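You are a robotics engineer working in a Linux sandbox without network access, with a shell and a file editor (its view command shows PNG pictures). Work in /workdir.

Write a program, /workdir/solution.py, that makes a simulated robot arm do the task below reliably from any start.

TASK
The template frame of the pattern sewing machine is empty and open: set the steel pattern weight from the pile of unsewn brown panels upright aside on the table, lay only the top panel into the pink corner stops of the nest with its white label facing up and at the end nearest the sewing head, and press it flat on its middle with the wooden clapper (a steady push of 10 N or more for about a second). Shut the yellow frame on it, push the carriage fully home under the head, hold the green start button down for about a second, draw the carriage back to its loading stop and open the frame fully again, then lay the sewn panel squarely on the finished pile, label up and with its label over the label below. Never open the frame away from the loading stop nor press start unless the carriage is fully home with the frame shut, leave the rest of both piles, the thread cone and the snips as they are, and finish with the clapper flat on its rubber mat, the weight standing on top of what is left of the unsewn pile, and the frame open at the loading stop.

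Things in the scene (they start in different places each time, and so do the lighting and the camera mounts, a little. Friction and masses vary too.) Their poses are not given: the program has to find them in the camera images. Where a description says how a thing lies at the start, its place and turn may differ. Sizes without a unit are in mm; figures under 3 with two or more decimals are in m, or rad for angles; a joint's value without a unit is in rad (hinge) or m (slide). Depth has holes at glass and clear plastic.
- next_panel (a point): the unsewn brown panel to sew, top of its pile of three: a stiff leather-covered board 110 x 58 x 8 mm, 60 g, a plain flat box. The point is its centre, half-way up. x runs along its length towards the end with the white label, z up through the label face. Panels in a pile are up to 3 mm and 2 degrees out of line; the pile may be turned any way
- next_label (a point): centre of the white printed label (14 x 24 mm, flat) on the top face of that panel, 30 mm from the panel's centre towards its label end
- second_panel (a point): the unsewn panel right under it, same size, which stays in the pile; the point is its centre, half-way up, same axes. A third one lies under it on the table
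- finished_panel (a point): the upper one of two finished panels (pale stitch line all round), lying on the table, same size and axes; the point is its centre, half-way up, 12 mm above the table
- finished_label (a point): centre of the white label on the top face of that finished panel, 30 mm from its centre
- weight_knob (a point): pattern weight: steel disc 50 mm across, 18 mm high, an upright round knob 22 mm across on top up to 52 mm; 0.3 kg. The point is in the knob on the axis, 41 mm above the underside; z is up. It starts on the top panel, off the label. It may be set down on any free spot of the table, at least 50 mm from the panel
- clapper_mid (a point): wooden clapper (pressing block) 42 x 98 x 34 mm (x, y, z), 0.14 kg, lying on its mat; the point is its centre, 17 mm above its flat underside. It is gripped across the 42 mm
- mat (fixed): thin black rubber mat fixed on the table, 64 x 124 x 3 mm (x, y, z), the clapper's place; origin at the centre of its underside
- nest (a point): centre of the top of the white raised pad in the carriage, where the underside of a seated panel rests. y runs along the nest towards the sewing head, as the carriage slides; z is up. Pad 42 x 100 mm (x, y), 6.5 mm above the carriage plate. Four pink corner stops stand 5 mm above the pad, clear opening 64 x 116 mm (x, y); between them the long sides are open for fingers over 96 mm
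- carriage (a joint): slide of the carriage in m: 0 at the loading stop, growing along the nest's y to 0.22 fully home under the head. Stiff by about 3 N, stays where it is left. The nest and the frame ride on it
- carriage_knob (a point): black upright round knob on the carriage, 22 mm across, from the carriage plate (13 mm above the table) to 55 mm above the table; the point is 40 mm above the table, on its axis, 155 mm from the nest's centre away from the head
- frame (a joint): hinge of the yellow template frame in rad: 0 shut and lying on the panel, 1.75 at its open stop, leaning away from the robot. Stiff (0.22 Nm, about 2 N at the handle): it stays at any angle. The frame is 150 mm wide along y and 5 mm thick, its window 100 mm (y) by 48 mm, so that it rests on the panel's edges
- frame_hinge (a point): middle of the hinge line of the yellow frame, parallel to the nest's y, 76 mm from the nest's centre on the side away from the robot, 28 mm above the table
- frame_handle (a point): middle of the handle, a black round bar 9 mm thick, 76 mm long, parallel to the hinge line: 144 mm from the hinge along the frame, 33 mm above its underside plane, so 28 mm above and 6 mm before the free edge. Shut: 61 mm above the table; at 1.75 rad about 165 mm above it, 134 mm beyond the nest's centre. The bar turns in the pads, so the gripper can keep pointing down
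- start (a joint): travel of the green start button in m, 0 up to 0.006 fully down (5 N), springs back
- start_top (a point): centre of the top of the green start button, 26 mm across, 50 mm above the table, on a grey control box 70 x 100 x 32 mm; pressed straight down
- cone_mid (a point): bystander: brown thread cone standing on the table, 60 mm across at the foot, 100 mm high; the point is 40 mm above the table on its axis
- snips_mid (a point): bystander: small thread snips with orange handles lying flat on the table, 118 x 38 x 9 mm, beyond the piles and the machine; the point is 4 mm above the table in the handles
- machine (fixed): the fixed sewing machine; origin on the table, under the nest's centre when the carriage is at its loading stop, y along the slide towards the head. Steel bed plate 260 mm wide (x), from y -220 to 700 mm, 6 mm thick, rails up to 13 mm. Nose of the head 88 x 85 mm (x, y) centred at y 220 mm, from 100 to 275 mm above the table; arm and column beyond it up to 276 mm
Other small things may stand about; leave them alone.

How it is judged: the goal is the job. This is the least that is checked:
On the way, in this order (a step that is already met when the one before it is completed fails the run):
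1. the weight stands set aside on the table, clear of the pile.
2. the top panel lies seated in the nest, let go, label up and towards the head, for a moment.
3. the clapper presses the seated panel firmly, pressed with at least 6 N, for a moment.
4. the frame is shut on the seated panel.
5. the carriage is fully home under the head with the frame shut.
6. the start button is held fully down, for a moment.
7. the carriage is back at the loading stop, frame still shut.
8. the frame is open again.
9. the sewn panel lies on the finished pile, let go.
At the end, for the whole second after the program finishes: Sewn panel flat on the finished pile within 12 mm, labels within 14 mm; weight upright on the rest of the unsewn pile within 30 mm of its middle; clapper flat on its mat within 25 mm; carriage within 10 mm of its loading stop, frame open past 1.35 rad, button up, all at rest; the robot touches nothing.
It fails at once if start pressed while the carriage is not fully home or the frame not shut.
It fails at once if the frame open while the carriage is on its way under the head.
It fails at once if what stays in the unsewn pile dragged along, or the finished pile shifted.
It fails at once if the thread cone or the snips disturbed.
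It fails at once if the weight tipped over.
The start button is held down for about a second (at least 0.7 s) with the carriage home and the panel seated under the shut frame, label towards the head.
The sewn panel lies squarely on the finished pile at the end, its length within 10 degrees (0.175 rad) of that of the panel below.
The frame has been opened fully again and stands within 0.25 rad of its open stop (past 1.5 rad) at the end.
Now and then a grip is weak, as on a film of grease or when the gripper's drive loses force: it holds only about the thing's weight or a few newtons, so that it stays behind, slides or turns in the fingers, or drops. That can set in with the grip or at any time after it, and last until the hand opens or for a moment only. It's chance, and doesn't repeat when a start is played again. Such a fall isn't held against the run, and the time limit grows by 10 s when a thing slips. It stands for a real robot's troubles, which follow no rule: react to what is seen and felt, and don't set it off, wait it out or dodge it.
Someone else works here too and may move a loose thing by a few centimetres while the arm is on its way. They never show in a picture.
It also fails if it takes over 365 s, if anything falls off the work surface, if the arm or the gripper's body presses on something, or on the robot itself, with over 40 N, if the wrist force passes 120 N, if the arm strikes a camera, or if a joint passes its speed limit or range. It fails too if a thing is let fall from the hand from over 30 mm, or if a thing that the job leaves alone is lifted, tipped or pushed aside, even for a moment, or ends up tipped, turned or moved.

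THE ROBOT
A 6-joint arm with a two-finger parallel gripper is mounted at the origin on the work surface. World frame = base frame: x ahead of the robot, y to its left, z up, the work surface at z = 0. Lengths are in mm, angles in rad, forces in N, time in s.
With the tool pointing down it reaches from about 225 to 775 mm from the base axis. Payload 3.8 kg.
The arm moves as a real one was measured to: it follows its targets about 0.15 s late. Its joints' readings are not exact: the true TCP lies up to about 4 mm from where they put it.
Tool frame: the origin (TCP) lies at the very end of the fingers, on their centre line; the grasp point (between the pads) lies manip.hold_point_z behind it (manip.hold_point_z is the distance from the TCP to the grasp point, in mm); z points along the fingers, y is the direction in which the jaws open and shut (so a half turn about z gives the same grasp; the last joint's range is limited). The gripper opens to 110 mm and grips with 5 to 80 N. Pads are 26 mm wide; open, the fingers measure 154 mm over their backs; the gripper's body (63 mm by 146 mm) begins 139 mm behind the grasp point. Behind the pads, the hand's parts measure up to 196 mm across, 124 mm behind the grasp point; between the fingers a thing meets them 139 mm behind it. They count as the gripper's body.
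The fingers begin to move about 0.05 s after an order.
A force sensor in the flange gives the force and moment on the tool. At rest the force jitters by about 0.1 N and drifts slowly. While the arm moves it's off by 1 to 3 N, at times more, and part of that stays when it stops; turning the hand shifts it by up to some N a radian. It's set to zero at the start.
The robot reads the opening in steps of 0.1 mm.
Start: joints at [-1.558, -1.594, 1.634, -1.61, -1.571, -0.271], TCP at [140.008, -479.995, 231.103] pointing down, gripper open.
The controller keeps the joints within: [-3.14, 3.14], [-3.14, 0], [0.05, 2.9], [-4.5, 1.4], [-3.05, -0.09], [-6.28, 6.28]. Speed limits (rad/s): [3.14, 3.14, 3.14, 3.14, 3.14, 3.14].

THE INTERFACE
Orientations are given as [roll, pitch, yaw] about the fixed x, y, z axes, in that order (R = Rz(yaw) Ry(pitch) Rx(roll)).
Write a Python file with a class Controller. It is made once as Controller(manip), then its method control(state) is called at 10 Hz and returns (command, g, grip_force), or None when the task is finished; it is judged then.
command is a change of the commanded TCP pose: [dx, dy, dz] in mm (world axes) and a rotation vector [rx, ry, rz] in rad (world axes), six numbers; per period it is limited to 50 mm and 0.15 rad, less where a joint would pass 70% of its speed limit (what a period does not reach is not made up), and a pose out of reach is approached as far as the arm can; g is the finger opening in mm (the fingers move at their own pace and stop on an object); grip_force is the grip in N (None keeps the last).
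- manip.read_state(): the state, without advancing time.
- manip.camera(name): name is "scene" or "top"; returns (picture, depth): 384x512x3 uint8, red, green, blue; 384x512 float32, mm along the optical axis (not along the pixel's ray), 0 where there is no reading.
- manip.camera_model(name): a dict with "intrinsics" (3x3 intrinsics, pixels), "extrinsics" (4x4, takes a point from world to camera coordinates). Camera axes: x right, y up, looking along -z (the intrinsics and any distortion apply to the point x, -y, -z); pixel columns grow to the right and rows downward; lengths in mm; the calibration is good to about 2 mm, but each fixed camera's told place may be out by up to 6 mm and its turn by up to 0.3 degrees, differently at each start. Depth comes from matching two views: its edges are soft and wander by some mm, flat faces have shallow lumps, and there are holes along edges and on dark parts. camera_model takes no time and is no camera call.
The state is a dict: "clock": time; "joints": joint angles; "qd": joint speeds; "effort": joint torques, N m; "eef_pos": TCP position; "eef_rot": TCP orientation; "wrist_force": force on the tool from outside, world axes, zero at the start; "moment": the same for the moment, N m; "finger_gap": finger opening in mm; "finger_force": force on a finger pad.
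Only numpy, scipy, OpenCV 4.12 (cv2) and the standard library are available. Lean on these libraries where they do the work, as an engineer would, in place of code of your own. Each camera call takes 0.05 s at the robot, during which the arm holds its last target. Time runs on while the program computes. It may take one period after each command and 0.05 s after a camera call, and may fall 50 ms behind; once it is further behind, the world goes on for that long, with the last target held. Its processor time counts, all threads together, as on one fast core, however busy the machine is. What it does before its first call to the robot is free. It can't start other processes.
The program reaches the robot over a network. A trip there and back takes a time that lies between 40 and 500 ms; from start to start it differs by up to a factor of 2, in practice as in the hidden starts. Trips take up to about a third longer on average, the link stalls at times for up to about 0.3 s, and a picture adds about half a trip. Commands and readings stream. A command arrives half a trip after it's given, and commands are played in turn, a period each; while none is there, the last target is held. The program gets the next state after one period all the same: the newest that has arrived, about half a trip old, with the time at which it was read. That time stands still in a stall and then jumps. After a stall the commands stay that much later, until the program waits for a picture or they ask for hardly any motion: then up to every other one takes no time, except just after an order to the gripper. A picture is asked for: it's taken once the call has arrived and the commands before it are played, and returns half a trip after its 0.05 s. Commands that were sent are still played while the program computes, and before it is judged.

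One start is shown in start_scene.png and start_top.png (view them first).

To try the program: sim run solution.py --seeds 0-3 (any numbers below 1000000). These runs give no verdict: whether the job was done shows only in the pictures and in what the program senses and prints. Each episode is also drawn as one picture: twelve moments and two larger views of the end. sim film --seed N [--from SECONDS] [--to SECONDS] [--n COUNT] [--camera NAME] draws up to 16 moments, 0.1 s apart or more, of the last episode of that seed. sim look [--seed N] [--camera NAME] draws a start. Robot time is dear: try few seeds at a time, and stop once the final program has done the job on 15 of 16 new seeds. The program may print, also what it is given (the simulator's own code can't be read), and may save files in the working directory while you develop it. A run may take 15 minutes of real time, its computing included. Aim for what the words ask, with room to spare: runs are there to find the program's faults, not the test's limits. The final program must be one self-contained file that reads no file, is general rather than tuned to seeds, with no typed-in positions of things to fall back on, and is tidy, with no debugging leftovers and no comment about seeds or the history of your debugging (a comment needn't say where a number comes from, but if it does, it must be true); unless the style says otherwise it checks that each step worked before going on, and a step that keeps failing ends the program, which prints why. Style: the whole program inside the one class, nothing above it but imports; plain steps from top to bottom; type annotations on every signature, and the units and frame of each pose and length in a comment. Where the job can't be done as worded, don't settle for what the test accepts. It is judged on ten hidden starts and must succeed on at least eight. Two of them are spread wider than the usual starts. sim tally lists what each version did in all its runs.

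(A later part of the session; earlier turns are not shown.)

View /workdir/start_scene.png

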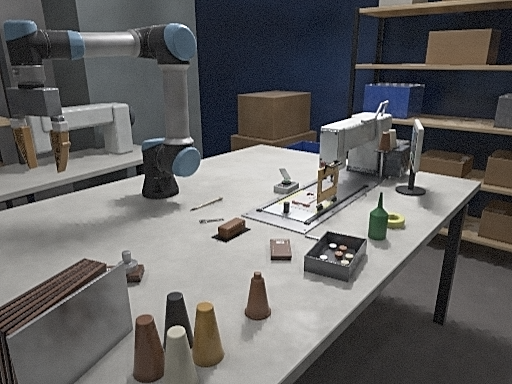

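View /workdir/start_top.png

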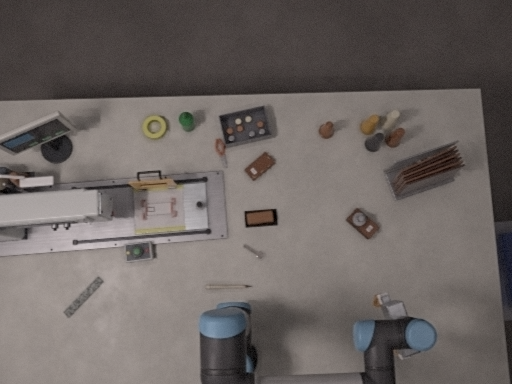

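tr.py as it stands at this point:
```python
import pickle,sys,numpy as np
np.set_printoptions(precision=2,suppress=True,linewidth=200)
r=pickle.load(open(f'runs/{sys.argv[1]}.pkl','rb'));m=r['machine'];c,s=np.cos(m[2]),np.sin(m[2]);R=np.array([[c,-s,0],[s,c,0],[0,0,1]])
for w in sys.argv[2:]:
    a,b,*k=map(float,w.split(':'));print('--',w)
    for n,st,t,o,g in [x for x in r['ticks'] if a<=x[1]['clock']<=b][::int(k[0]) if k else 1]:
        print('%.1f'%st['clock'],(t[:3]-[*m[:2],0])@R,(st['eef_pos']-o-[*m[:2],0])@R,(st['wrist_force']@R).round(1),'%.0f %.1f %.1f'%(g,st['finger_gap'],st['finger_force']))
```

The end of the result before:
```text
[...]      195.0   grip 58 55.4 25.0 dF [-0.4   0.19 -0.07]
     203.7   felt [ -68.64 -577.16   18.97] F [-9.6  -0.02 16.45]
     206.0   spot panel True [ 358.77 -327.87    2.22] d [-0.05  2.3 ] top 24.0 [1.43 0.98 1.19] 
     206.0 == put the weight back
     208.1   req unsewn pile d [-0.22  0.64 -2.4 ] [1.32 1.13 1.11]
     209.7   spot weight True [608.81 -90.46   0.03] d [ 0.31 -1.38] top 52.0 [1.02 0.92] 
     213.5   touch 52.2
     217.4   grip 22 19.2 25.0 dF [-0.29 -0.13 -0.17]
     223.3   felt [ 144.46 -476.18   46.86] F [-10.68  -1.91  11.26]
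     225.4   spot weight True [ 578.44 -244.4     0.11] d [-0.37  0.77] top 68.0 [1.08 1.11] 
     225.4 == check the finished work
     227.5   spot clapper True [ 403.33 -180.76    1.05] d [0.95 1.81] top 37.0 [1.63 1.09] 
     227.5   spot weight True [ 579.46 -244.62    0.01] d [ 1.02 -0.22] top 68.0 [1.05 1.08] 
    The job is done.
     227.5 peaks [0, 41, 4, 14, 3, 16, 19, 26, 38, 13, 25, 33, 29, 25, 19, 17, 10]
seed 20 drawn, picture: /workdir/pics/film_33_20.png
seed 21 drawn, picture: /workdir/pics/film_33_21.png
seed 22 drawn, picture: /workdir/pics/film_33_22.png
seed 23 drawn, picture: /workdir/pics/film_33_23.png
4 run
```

View /workdir/pics/film_33_22.png

```bash
cd /workdir; wc -l solution.py; sed -n 1,520p solution.py
```

```bash
cd /workdir; python3 tr.py 538834 75:82:3 | cut -c1-110; sim tally
```

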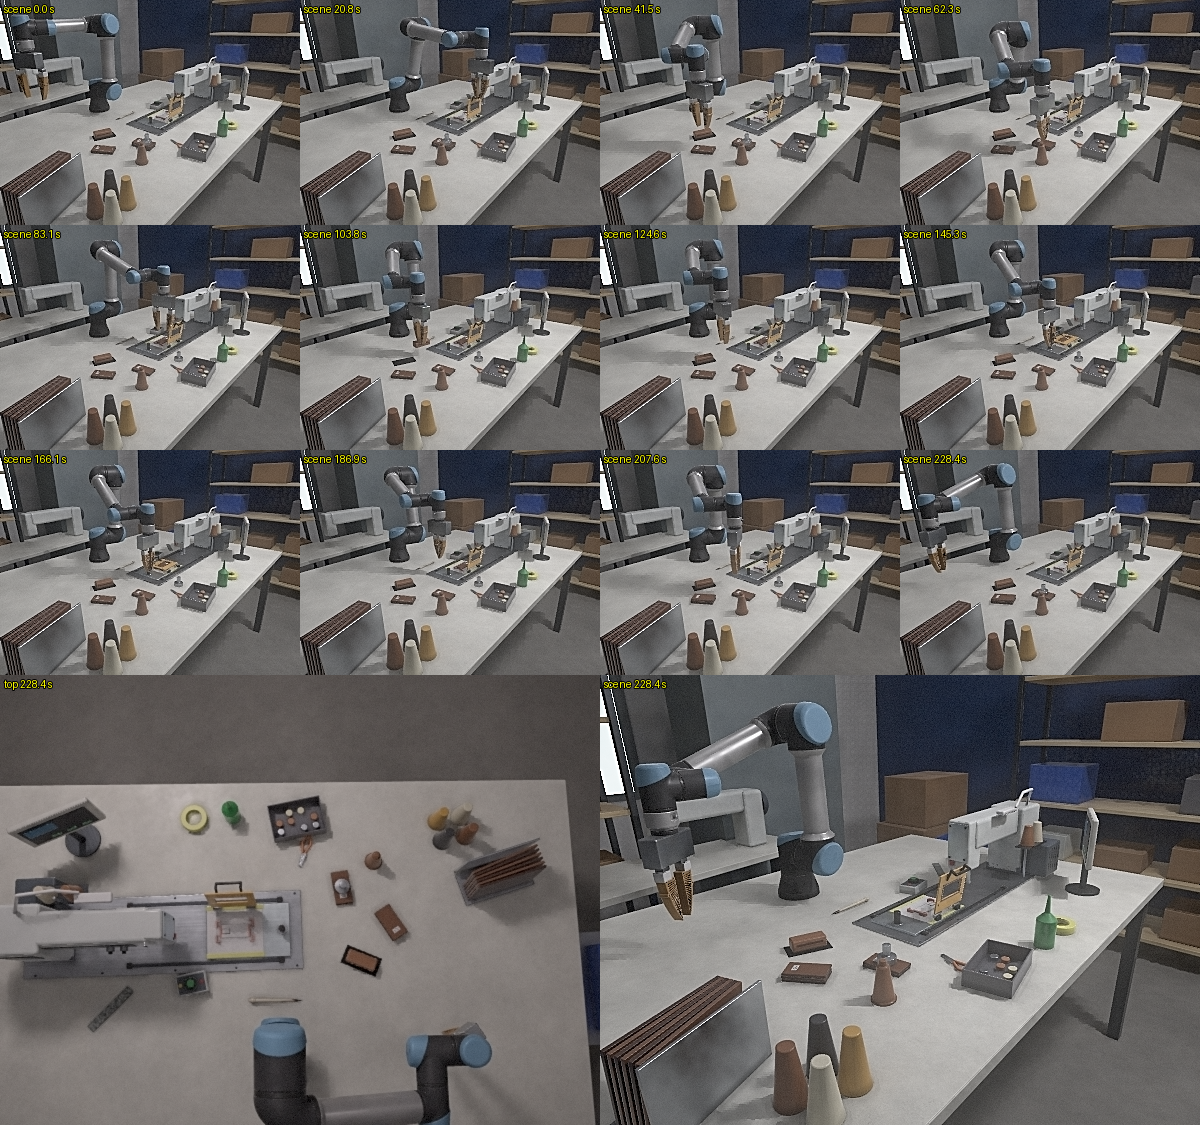

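```text
1004 solution.py
from dataclasses import dataclass, field
from typing import Any, Callable, Generator, Optional

import cv2
import numpy as np
from scipy import ndimage, optimize
from scipy.spatial.transform import Rotation


class Controller:
    """Sews one panel on the pattern sewing machine; the steps are listed in `job`.

    Lengths are in mm, angles in rad, forces in N, times in s. The hand always points down.
    World frame: the robot's base frame as the arm reads it, with the table at z = 0.
    Machine frame: origin on the table under the nest at the loading stop, y towards the head,
    x away from the robot. A pose is [x, y, heading of the thing's x axis] in the world frame.
    The hand's yaw is the world heading of the pads' width; the jaws close across it.
    """

    Steps = Generator[np.ndarray, None, Any]  # yields one [dx, dy, dz, dyaw] (mm, rad, world) a period

    KNOB_Y = -155.0  # mm, machine frame: the carriage knob at the loading stop
    KNOB_GAP = 19.4  # mm, the finger opening read with the soft pads shut on the 22 mm knob
    STROKE = 220.0  # mm, the carriage's travel
    NEST_Z = 19.5  # mm, world: top of the nest's pad
    HANDLE = (144.0, 0.0, 33.0)  # mm: along the frame, machine y, above the frame's underside
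    OPEN = 1.735  # rad, the frame just short of its open stop
    GATE = (-80.0, -130.0, 0.0)  # mm, machine frame: the way to the nest, clear of the knob and the open frame
    TRAVEL_Z = 100.0  # mm, world: least height of the empty hand on its way
    REACH = 800.0  # mm from the base axis: how far out things are looked for
    ARM_STIFFNESS = 8.6  # N per mm that the hand is commanded into something rigid
    PAD_STIFFNESS = 18.0  # N per mm that the hand is read to be inside something rigid
    SEEN = 0.4  # least contrast at which a pattern counts as found
    ATTEMPTS = 4

    class Retry(Exception):
        """A step did not work; it may be tried again."""

    @dataclass
    class Thing:
        """A loose thing that the robot carries."""
        name: str
        pattern: Callable[[float], list]  # its look, given the height of its top (mm, world)
        height: float  # mm
        width: float  # mm between the jaws
        depth: float  # mm that the fingertips go below its top
        radius: float  # mm, of a circle around it
        period: float  # rad, the turn after which it looks the same; 0 if it is round
        pose: np.ndarray = field(default_factory=lambda: np.zeros(3))  # mm, rad, world: where it was last known to be
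        top: float = 0.0  # mm, world
        dropped: bool = False

    def __init__(self, manip: Any) -> None:
        self.manip = manip
        model = manip.camera_model("top")
        camera = np.linalg.inv(model["extrinsics"])
        self.lens = np.asarray(model["intrinsics"])  # pixels
        self.camera_turn = camera[:3, :3]  # camera frame to world
        self.camera_place = camera[:3, 3].copy()  # mm, world
        self.channels: dict[str, np.ndarray] = {}  # of the last picture
        self.first_channels: dict[str, np.ndarray] = {}
        self.ground: Optional[np.ndarray] = None  # mm, world: the point seen at each pixel, without the arm

        self.state: dict = {}
        self.z_error = 0.0  # mm by which the arm reads its TCP too high
        self.target = np.zeros(4)  # mm, rad, world: the commanded TCP and yaw
        self.opening = 110.0  # mm
        self.grip_force = 20.0  # N
        self.lag = 1.0  # s from an order until its effect is read
        self.grip_gap: Optional[tuple[float, float]] = None  # mm, the openings between which the present grip holds
        self.held: Optional[Controller.Thing] = None
        self.twist = 0.0  # rad, the hand's yaw minus the held thing's heading

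        self.rest = np.zeros(3)  # mm, world: the TCP at the start, where the arm hides nothing
        self.machine = np.zeros(3)  # this and the next four: poses, mm and rad, world
        self.button = np.zeros(3)
        self.mat = np.zeros(3)
        self.unsewn = np.zeros(3)
        self.finished = np.zeros(3)
        self.weight = self.Thing("weight", self.weight_pattern, height=52, width=22, depth=22, radius=25, period=0)
        self.panel = self.Thing("panel", self.panel_pattern, height=8, width=58, depth=5.5, radius=62, period=2 * np.pi)
        self.clapper = self.Thing("clapper", self.clapper_pattern, height=34, width=42, depth=20, radius=54, period=np.pi)
        self.travel: Optional[float] = None  # mm, the carriage's place on its slide; None if not known
        self.frame: Optional[float] = None  # rad, the frame's hinge angle; None if not known
        self.steps = self.job()

    def control(self, state: dict) -> Optional[tuple[np.ndarray, float, float]]:
        self.state = state
        try:
            change = next(self.steps)
        except StopIteration:
            print("The job is done.")
            return None
        except (RuntimeError, self.Retry) as error:
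            print(f"Stopped: {error}")
            return None
        return np.r_[change[:3], 0.0, 0.0, change[3]], self.opening, self.grip_force

    # ------------------------------------------------------------------ the job

    def job(self) -> Steps:
        self.target = np.r_[self.state["eef_pos"], self.state["eef_rot"][2]]
        self.rest = self.target[:3].copy()
        yield from self.time_link()
        yield from self.attempt("draw the carriage to its loading stop", self.feel_knob)
        yield from self.attempt("make room over the nest", self.clear_nest)
        yield from self.attempt("feel for the nest", self.feel_nest)
        yield from self.attempt("find the things", self.survey)
        yield from self.attempt("set the weight aside", self.set_weight_aside)
        yield from self.attempt("lay the panel into the nest", self.load_panel)
        yield from self.attempt("press the panel", self.press_panel)
        yield from self.attempt("put the clapper back", self.return_clapper)
        yield from self.attempt("shut the frame", self.shut_frame)
        yield from self.attempt("push the carriage home", lambda: self.slide_carriage(self.STROKE))
        yield from self.attempt("press start", self.press_start)
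        yield from self.attempt("draw the carriage back", lambda: self.slide_carriage(0.0))
        yield from self.attempt("open the frame", self.open_frame)
        yield from self.attempt("lay the panel on the finished pile", self.unload_panel)
        yield from self.attempt("put the weight back", self.return_weight)
        yield from self.attempt("check the finished work", self.review)

    def attempt(self, name: str, step: Callable[[], Steps]) -> Steps:
        """Do a step; if it does not work, free the hand and try again."""
        for _ in range(self.ATTEMPTS):
            try:
                return (yield from step())
            except self.Retry as error:
                reason = str(error)
            print(f"Could not {name}: {reason}")
            yield from self.recover()
        raise RuntimeError(f"could not {name} in {self.ATTEMPTS} attempts; in the last, {reason}")

    def recover(self) -> Steps:
        """Put down what is still in the hand, let go and rise clear."""
        self.grip_gap = None
        yield from self.settle()
        if self.held is not None:
            self.held.dropped = True
            if self.state["finger_gap"] > self.held.width - 12:
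                yield from self.move(z=self.position()[2] + 4)
                yield from self.feel([0, 0, -1], self.target[2], speed=8)
        yield from self.release()
        yield from self.move(z=max(self.target[2], self.TRAVEL_Z if self.frame is not None else 205))

    def time_link(self) -> Steps:
        """Measure how late an order shows in the readings, by shutting the fingers a little."""
        yield from self.wait(0.3)
        start, gap = self.state["clock"], self.state["finger_gap"]
        self.opening = 76.0
        while abs(self.state["finger_gap"] - gap) < 2 and self.state["clock"] < start + 1:
            yield from self.tick(self.target)
        self.lag = self.state["clock"] - start + 0.1

    def feel_knob(self) -> Steps:
        """Find the machine in a picture, draw its carriage to the stop, and fix its place by feeling the knob."""
        yield from self.look_from_rest()
        self.machine = self.require("machine", self.machine_pattern(), np.zeros(2), self.REACH, np.arange(-0.6, 0.61, 0.04))
        self.frame = self.frame_angle()
        forward = self.machine_axis(1)

        # The hand stands off towards the stop, so that shutting it cannot push the carriage towards the head.
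        self.opening = 76.0
        yield from self.travel_to(self.on_machine(0, self.KNOB_Y - 12), self.nearest_yaw(self.machine[2]))
        yield from self.lower_around(55, 20)
        zero = yield from self.tare()
        yield from self.shut(0.0, 20)
        stop = yield from self.feel(-forward, 80, speed=9, threshold=10, zero=zero)
        if stop is None or not self.KNOB_GAP - 4 < self.state["finger_gap"] < 72:
            raise self.Retry("the stop was not felt")
        knob = stop + forward * max(self.state["finger_gap"] - self.KNOB_GAP, 0) / 2  # mm, world
        self.opening = 64.0
        yield from self.move(knob, speed=60)
        yield from self.settle()
        yield from self.move(yaw=self.nearest_yaw(self.machine[2] + np.pi / 2))
        knob = yield from self.centre_on(22)
        self.machine[:2] = (knob - self.KNOB_Y * forward)[:2]
        self.travel = 0.0

    def clear_nest(self) -> Steps:
        """Lay the frame back to its open stop if it stands so upright that the hand would meet it over the nest."""
        if self.frame is None:
            yield from self.look_at_frame()
        if self.frame < 1.68:
            yield from self.swing_frame(self.OPEN)
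            self.frame = self.OPEN

    def feel_nest(self) -> Steps:
        """Feel the nest's pad for its height and its middle; with the knob, that gives the machine's heading."""
        knob = self.on_machine(0, self.KNOB_Y)  # mm, world
        self.opening = 0.0
        yield from self.travel_to(self.machine, self.nearest_yaw(self.machine[2] + np.pi / 2))
        error = (yield from self.touch(self.NEST_Z + 7, 14)) - self.NEST_Z  # mm
        self.z_error += error
        self.target[2] -= error
        yield from self.move(z=self.NEST_Z + 5)
        yield from self.open_to(60)
        yield from self.lower_around(self.NEST_Z, 4.5)
        middle = yield from self.centre_on(42)
        if np.linalg.norm(middle[:2] - self.machine[:2]) > 5:
            raise self.Retry("the pad is not where the knob puts it")
        self.machine = np.r_[middle[:2], np.arctan2(knob[0] - middle[0], middle[1] - knob[1])]

    def centre_on(self, width: float) -> Steps:
        """Shut the jaws, along the machine's x, on a fixed part of a width (mm); returns its middle (mm, world)."""
        across = self.machine_axis(0)
        zero = yield from self.tare()
        yield from self.shut(width - 20, 20)
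        for _ in range(6):
            push, gap = (self.force() - zero) @ across, self.state["finger_gap"]
            if abs(push) < 5 and width - 7 < gap < width:
                middle = self.position() + push / self.PAD_STIFFNESS * across
                yield from self.release()
                return middle
            error = push / self.ARM_STIFFNESS + np.sign(push) * max(gap - width + 1, 0) / 2  # mm, machine x
            yield from self.move(self.target[:3] + error * across, speed=30)
            yield from self.wait(self.lag + 0.1)
            yield from self.settle()
        raise self.Retry("the jaws did not centre")

    def survey(self) -> Steps:
        """Line the camera up with the machine as it was felt, and find everything else."""
        yield from self.look_from_rest()
        seen = self.require("machine", self.machine_pattern(), self.machine, 25, self.machine[2:])
        self.camera_place = self.to_world(self.machine, [*self.to_local(seen, self.camera_place), self.camera_place[2]])
        self.camera_turn = Rotation.from_rotvec([0, 0, self.machine[2] - seen[2]]).as_matrix() @ self.camera_turn
        self.frame = self.frame_angle()
        yield from self.clear_nest()

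        base = np.zeros(2)  # mm, world
        self.button = self.require("start button", self.button_pattern(), self.machine, 400, self.turns(0))
        clapper = self.require("clapper", self.clapper_pattern(37) + self.mat_pattern(), base, self.REACH,
                               self.turns(np.pi), least=0.2)
        self.mat = self.require("mat", self.mat_pattern(), clapper, 50, self.turns(np.pi))
        piles: list[np.ndarray] = []
        for _ in range(2):
            piles.append(self.require("pile", self.panel_pattern(20), base, self.REACH, self.turns(2 * np.pi),
                                      avoid=(self.mat, self.machine, *piles), least=0.3))
        weights = [self.find(self.weight_pattern(76), pile, 50, self.turns(0)) for pile in piles]
        unsewn = int(weights[1][1] > weights[0][1])
        if weights[unsewn][1] < self.SEEN:
            raise self.Retry("the weight is on neither pile")
        self.unsewn, self.finished = piles[unsewn], piles[1 - unsewn]
        self.weight.pose, self.weight.top = weights[unsewn][0], 76.0
        self.panel.pose, self.panel.top = self.unsewn, 24.0
        self.clapper.pose, self.clapper.top = clapper, 37.0

    def set_weight_aside(self) -> Steps:
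        yield from self.locate(self.weight)
        if not self.weight_is_aside():
            spot = self.free_spot()
            yield from self.pick(self.weight)
            yield from self.carry(spot, 0)
            yield from self.put_down(0)
            yield from self.locate(self.weight)
        if not self.weight_is_aside():
            raise self.Retry("the weight does not stand on the table clear of the pile")

    def weight_is_aside(self) -> bool:
        return self.distance_to_panel(self.unsewn, self.weight.pose) > self.weight.radius + 55 and self.weight.top < 62

    def load_panel(self) -> Steps:
        yield from self.locate(self.panel)
        if not (yield from self.panel_is_seated()):
            yield from self.pick(self.panel)
            yield from self.carry(self.nest(), self.NEST_Z + 5)
            yield from self.line_up_panel()
            yield from self.put_down(self.NEST_Z)
            yield from self.locate(self.panel)
            if not (yield from self.panel_is_seated()):
                raise self.Retry("the panel is not seated")

    def line_up_panel(self) -> Steps:
        """Touch the held panel's end to the carriage knob, and from there bring its middle over the nest's."""
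        touching = self.KNOB_Y + 11 + 55  # mm, machine y of the panel's middle when its end meets the knob
        yield from self.move(self.on_machine(0, touching + 11), z=self.NEST_Z + 18, speed=150)
        contact = yield from self.feel(-self.machine_axis(1), 24, threshold=4)
        if contact is None:
            raise self.Retry("the panel's end did not meet the knob")
        yield from self.move(self.on_machine(0, self.to_local(self.machine, contact)[1] - touching), speed=150)
        yield from self.wait(0.2)

    def panel_is_seated(self) -> Steps:
        """Whether the panel was seen in the nest and feels as low as when it lies flat on the pad."""
        if not self.is_at(self.panel, self.nest(), 6, 0.1):
            return False
        yield from self.feel_top(self.panel)
        return self.panel.top < self.NEST_Z + self.panel.height + 1.2

    def press_panel(self) -> Steps:
        """Press the panel's middle with the clapper, which stays in the hand."""
        yield from self.locate(self.clapper)
        yield from self.pick(self.clapper)
        face = self.NEST_Z + self.panel.height  # mm, world
        yield from self.carry(np.r_[self.panel.pose[:2], self.nest()[2]], face)
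        landed = face + self.clapper.height - self.clapper.depth  # mm, world: the fingertips
        yield from self.move(z=landed + 24)
        zero = yield from self.tare()
        yield from self.move(z=landed + 4, speed=50)
        for _ in range(3):
            if (yield from self.push_steadily(zero, landed - 6)):
                return
            print("The clapper slides in the fingers; gripping it anew.")
            yield from self.release()
            yield from self.move(z=landed)
            yield from self.settle()
            yield from self.grip(self.clapper.width, 25)
            self.held = self.clapper
        raise self.Retry("the clapper keeps sliding in the fingers")

    def push_steadily(self, zero: np.ndarray, lowest: float) -> Steps:
        """Push down with 16 N for a second, the TCP staying above lowest (mm, world); False if that cannot be kept up."""
        if (yield from self.feel([0, 0, -1], self.target[2] - lowest, speed=4, threshold=7, zero=zero)) is None:
            return False
        for _ in range(3):
            yield from self.move(z=self.target[2] - (16 - (self.force() - zero)[2]) / self.ARM_STIFFNESS)
            yield from self.wait(self.lag + 0.2)
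            if (yield from self.hold(zero, 12, 1.0)):
                return True
        return False

    def return_clapper(self) -> Steps:
        if self.held is None:
            yield from self.locate(self.clapper)
            if self.is_at(self.clapper, self.mat, 12, 0.25):
                return
            yield from self.pick(self.clapper)
        yield from self.carry(self.mat, 3)
        yield from self.put_down(3)
        yield from self.locate(self.clapper)
        if not self.is_at(self.clapper, self.mat, 12, 0.25):
            raise self.Retry("the clapper is not on its mat")

    def shut_frame(self) -> Steps:
        yield from self.look_at_frame()
        if self.frame > 1.2:
            self.panel.pose = self.require("panel", self.panel_pattern(27), self.machine, 30, self.turns(2 * np.pi))
            if not self.is_at(self.panel, self.nest(), 6, 0.1):
                raise RuntimeError("the panel has left the nest")
        yield from self.swing_frame(0.0)
        self.opening = 0.0
        handle = self.on_frame(0, self.HANDLE)  # mm, world
        yield from self.move(handle, yaw=self.nearest_yaw(self.machine[2]))
        top = yield from self.touch(handle[2] + 12, 18, pad_force=2)
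        yield from self.move(z=85)
        if top > handle[2] + 5.5:
            raise self.Retry("the frame does not lie flat on the panel")
        self.frame = 0.0

    def open_frame(self) -> Steps:
        if self.frame is None:
            yield from self.look_at_frame()
        yield from self.swing_frame(self.OPEN)
        yield from self.look_at_frame()
        if self.frame < 1.6:
            raise self.Retry("the frame is not fully open")

    def look_at_frame(self) -> Steps:
        yield from self.look_at(self.machine, 280)
        self.frame = self.frame_angle()

    def swing_frame(self, end: float) -> Steps:
        """Take the handle and lead it round the hinge to an angle (rad), then let go."""
        def fingertips(angle: float) -> np.ndarray:
            return np.r_[self.on_frame(angle, self.HANDLE) - [0, 0, 13], yaw]  # mm, rad, world

        if self.travel != 0:
            raise RuntimeError("the carriage is not at its loading stop")
        start, self.frame = self.frame, None
        yaw = self.nearest_yaw(self.machine[2] + np.pi / 2)
        self.opening = 27.0
        bar = self.on_frame(start, self.HANDLE)  # mm, world
        yield from self.move(z=max(self.target[2], bar[2] + 35))
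        yield from self.move(bar, yaw=yaw)
        yield from self.lower_around(bar[2] + 4.5, 17.5)
        yield from self.grip(9, 20)
        for share in self.ramp(1 + 1.5 * abs(end - start)):
            yield from self.tick(fingertips(start + share * (end - start)))
        yield from self.settle()
        yield from self.release(extra=18)
        yield from self.move(z=self.target[2] + 42)

    def slide_carriage(self, goal: float) -> Steps:
        """Lead the carriage by its knob against the end stop at goal (mm along the slide)."""
        if self.travel is None:
            yield from self.look_at(self.machine, 360)
            self.travel = self.carriage_travel()
        self.opening = 46.0
        yield from self.move(self.on_machine(0, self.KNOB_Y + self.travel), yaw=self.nearest_yaw(self.machine[2]))
        yield from self.lower_around(55, 22)
        zero = self.force()
        self.travel = None
        yield from self.grip(22, 25)
        sense = 1 if goal > 0 else -1
        yield from self.move(self.on_machine(0, self.KNOB_Y + goal - 4 * sense), speed=140)
        yield from self.wait(self.lag)
        stop = yield from self.feel(sense * self.machine_axis(1), 11, threshold=10, zero=zero)
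        if stop is None or abs(self.to_local(self.machine, stop)[1] - self.KNOB_Y - goal) > 3:
            raise self.Retry("the carriage did not meet its end stop")
        yield from self.move(stop)
        yield from self.release()
        self.travel = goal
        yield from self.move(z=90)

    def press_start(self) -> Steps:
        if self.travel != self.STROKE or self.frame != 0:
            raise RuntimeError("the carriage is not home with the frame shut")
        self.opening = 0.0
        yield from self.move(self.button)
        yield from self.move(z=54)
        zero = yield from self.tare()
        bottom = yield from self.feel([0, 0, -1], 16, speed=4, threshold=9, zero=zero)
        if bottom is None or abs(bottom[2] - 44) > 3:
            raise self.Retry("the button did not go fully down")
        if not (yield from self.hold(zero, 7, 0.25)):
            raise self.Retry("the button was not kept down")
        yield from self.move(z=90)

    def unload_panel(self) -> Steps:
        if self.is_at(self.panel, self.nest(), 10, 0.2):
            yield from self.look_at(self.finished, 170)
            self.finished = self.require("finished pile", self.panel_pattern(16), self.finished, 60,
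                                         self.finished[2] + np.arange(-0.6, 0.61, 0.1), least=0.3)
        yield from self.locate(self.panel)
        yield from self.pick(self.panel)
        yield from self.carry(self.finished, 16)
        yield from self.put_down(16)
        yield from self.locate(self.panel)
        if not self.is_at(self.panel, self.finished, 7.5, 0.1):
            raise self.Retry("the panel does not lie squarely on the finished pile")

    def return_weight(self) -> Steps:
        if self.distance_to_panel(self.unsewn, self.weight.pose) > 40:
            yield from self.look_at(self.unsewn, 170)
            self.unsewn = self.require("unsewn pile", self.panel_pattern(16), self.unsewn, 60,
                                       self.unsewn[2] + np.arange(-0.6, 0.61, 0.1), least=0.3)
        yield from self.locate(self.weight)
        if self.is_at(self.weight, self.unsewn, 14):
            return
        yield from self.pick(self.weight)
        yield from self.carry(self.unsewn, 16)
        yield from self.put_down(16)
        yield from self.locate(self.weight)
        if not self.is_at(self.weight, self.unsewn, 14):
            raise self.Retry("the weight does not stand on the middle of the pile")

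    def review(self) -> Steps:
        """From the rest pose, see that the clapper and the weight are still in their places."""
        yield from self.look_from_rest()
        if not (self.spot(self.clapper) and self.is_at(self.clapper, self.mat, 16, 0.35)):
            yield from self.return_clapper()
            yield from self.look_from_rest()
        if not (self.spot(self.weight) and self.is_at(self.weight, self.unsewn, 18)):
            yield from self.return_weight()

    # ------------------------------------------------------------------ handling loose things

    def locate(self, thing: Thing) -> Steps:
        """Stand beside a thing and find it afresh: it may have been moved or dropped."""
        nearest = 280 if self.in_machine(thing.pose) else 170  # mm
        for distance in (nearest, nearest + 130):
            yield from self.look_at(thing.pose, distance)
            if self.spot(thing):
                return
        thing.dropped = True
        raise self.Retry(f"the {thing.name} is not to be seen")

    def spot(self, thing: Thing) -> bool:
        """Update a thing's pose and height from the last picture; False if it is not there."""
        searches = [(60, ())]  # mm around its last place, poses to avoid
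        if thing.dropped:
            piles = (self.unsewn, self.finished) if thing is not self.weight else ()
            searches = [(130, piles), (60, ()), (300, piles)]
        for radius, avoid in searches:
            pose, contrast = self.find(thing.pattern(thing.top), thing.pose, radius, self.turns(thing.period), avoid)
            if contrast > (0.6 if radius > 60 else self.SEEN):
                face = self.ring(0, 5, thing.top) if thing is self.weight else self.patch(80, 30, thing.top)
                top = float(np.median(self.sample("height", self.to_world(pose, face))))  # mm, world
                if top > 100:
                    continue
                top += 4 if thing is self.weight else 0  # the depth rounds the knob off
                if thing.dropped or abs(top - thing.top) > 9:
                    thing.top = max(top, thing.height)
                thing.pose = self.find(thing.pattern(thing.top), pose, 6, pose[2:])[0]
                thing.dropped = False
                return True
        return False

    def feel_top(self, thing: Thing) -> Steps:
        """Measure the height of a thing's top with the shut fingers."""
        self.opening = 0.0
        yield from self.travel_to(thing.pose, self.nearest_yaw(thing.pose[2]) if thing.period else self.target[3])
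        thing.top = yield from self.touch(thing.top + 9, 20)
        yield from self.move(z=thing.top + 5)

    def pick(self, thing: Thing) -> Steps:
        if np.linalg.norm(self.target[:2] - thing.pose[:2]) > 1:
            yield from self.feel_top(thing)
        if thing is self.panel and thing.top < 20 and any(self.is_at(thing, pile, 20) for pile in (self.unsewn, self.finished)):
            thing.dropped = True
            raise self.Retry("the panel under the hand belongs to its pile")
        yield from self.open_to(thing.width + (20 if self.in_machine(thing.pose) else 30))
        yield from self.lower_around(thing.top, thing.depth)
        yield from self.grip(thing.width, 25)
        self.held, self.twist = thing, self.target[3] - thing.pose[2]

    def carry(self, goal: np.ndarray, surface: float) -> Steps:
        """Carry the held thing over a pose, just clear of all on the way and of the surface there (mm, world)."""
        thing = self.held
        route = self.route(goal)
        floor = max(thing.top - thing.height, surface, self.highest_along(route, thing.radius + 12, thing))
        yield from self.move(z=floor + thing.height + 10, speed=80)  # clear even if it hangs by its very top
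        yield from self.wait(0.3)
        yaw = self.nearest_yaw(goal[2] + self.twist, thing.period) if thing.period else self.target[3]
        leaving = self.in_machine(route[0])
        for point in route[1:-1]:
            yield from self.move(point, yaw=None if leaving else yaw, speed=220)
        yield from self.move(goal, yaw=yaw, speed=220)

    def put_down(self, surface: float) -> Steps:
        """Set the held thing on a surface (mm, world) and let go.
```

```text
-- 75:82:3
75.1 [  0.  -86.   37.5] [ -0.07 -83.93  37.44] [-0.2  0.2  0.1] 38 53.0 25.0
75.4 [  0.  -87.5  37.5] [ -0.07 -85.34  37.44] [-0.4  0.9 -0.2] 38 53.0 25.0
75.7 [  0.  -89.   37.5] [ -0.07 -86.88  37.44] [-0.2  0.7 -0.1] 38 53.0 25.0
76.0 [  0.  -90.5  37.5] [ -0.06 -88.42  37.44] [ 0.1  0.7 -0.5] 38 53.0 25.0
76.3 [  0.  -92.   37.5] [ -0.1  -89.6   37.42] [ 0.1  3.1 -0.4] 38 53.0 25.0
76.6 [  0.  -93.5  37.5] [ -0.09 -91.04  37.42] [-0.3  3.3 -0.2] 38 52.8 25.0
76.9 [  0.  -95.   37.5] [ -0.09 -92.58  37.41] [-0.8  3.1  0.2] 38 52.4 25.0
77.2 [  0.  -96.5  37.5] [ -0.09 -94.08  37.42] [-0.2  2.7  0.2] 38 51.9 25.0
77.5 [  0.  -98.   37.5] [ -0.09 -95.54  37.42] [-0.1  2.8 -0.1] 38 51.5 25.0
77.8 [  0.  -98.5  37.5] [ -0.11 -96.53  37.39] [-0.1  7.7  0.3] 38 51.3 25.0
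78.1 [  0.  -98.5  37.5] [ -0.15 -96.96  37.34] [-0.  11.2  0.4] 38 51.4 25.0
78.4 [  0.  -89.8  37.5] [ -0.15 -96.97  37.33] [-0.  11.2  0.3] 38 51.4 25.0
78.7 [  0.   -52.92  37.5 ] [ -0.1  -95.32  37.41] [ 0.7 -0.4 -0.4] 38 51.3 25.0
79.0 [  0.   -16.05  37.5 ] [  0.09 -67.96  37.46] [-0.1 -0.7 -0.3] 38 51.3 25.0
79.3 [-0.   -7.35 37.5 ] [  0.07 -28.56  37.45] [-1.2  0.   0.3] 38 51.3 25.0
79.6 [-0.   -7.35 34.88] [-0.07 -8.87 37.44] [ 0.2  1.  -0.3] 38 51.3 25.0
79.9 [-0.   -7.35 26.6 ] [-0.   -7.37 36.96] [-0.1  0.1 -0.1] 38 51.3 25.0
80.2 [-0.   -7.35 25.4 ] [-0.13 -7.35 28.25] [-0.9  0.  -0.4] 38 51.3 25.0
80.5 [-0.   -7.35 24.2 ] [-0.06 -7.34 25.86] [-0.5  0.1 -0.5] 38 51.3 25.0
80.8 [-0.   -7.35 23.  ] [-0.03 -7.35 24.69] [-0.3 -0.2 -0. ] 38 51.3 25.0
81.1 [-0.   -7.35 21.8 ] [ 0.04 -7.35 23.58] [-0.9 -0.2  2.4] 38 51.5 25.0
81.4 [-0.   -7.35 21.8 ] [ 0.48 -7.34 22.93] [-3.1 -0.2 12.1] 38 52.2 25.0
81.7 [-0.   -7.35 21.8 ] [ 0.7  -7.32 22.72] [-4. -0. 15.] 38 52.4 25.0
82.0 [-0.   -7.35 23.38] [ 0.69 -7.32 22.71] [-4.   0.  15.1] 68 52.4 25.0
version 1, cap.py: 8 runs, on seeds 0-7; peak wrist force 0 N, highest fall 0 mm, largest shift of a thing to be left alone 0 mm
version 2, cap.py: 12 runs, on seeds 8-19; peak wrist force 0 N, highest fall 0 mm, largest shift of a thing to be left alone 0 mm
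version 3, exp.py: 1 runs, on seeds 1; peak wrist force 22 N, highest fall 0 mm, largest shift of a thing to be left alone 0 mm
version 4, dev.py: 1 runs, on seeds 1; peak wrist force 0 N, highest fall 0 mm, largest shift of a thing to be left alone 0 mm
version 5, dev.py: 1 runs, on seeds 1; peak wrist force 38 N, highest fall 0 mm, largest shift of a thing to be left alone 0 mm
version 6, dev.py: 2 runs, on seeds 2-3; peak wrist force 47 N, highest fall 0 mm, largest shift of a thing to be left alone 0 mm
version 7, dev.py: 4 runs, on seeds 4-7; peak wrist force 47 N, highest fall 0 mm, largest shift of a thing to be left alone 6 mm
version 8, dev.py: 4 runs, on seeds 20-23; peak wrist force 44 N, highest fall 0 mm, largest shift of a thing to be left alone 0 mm
The program as it stands hasn't run.
```

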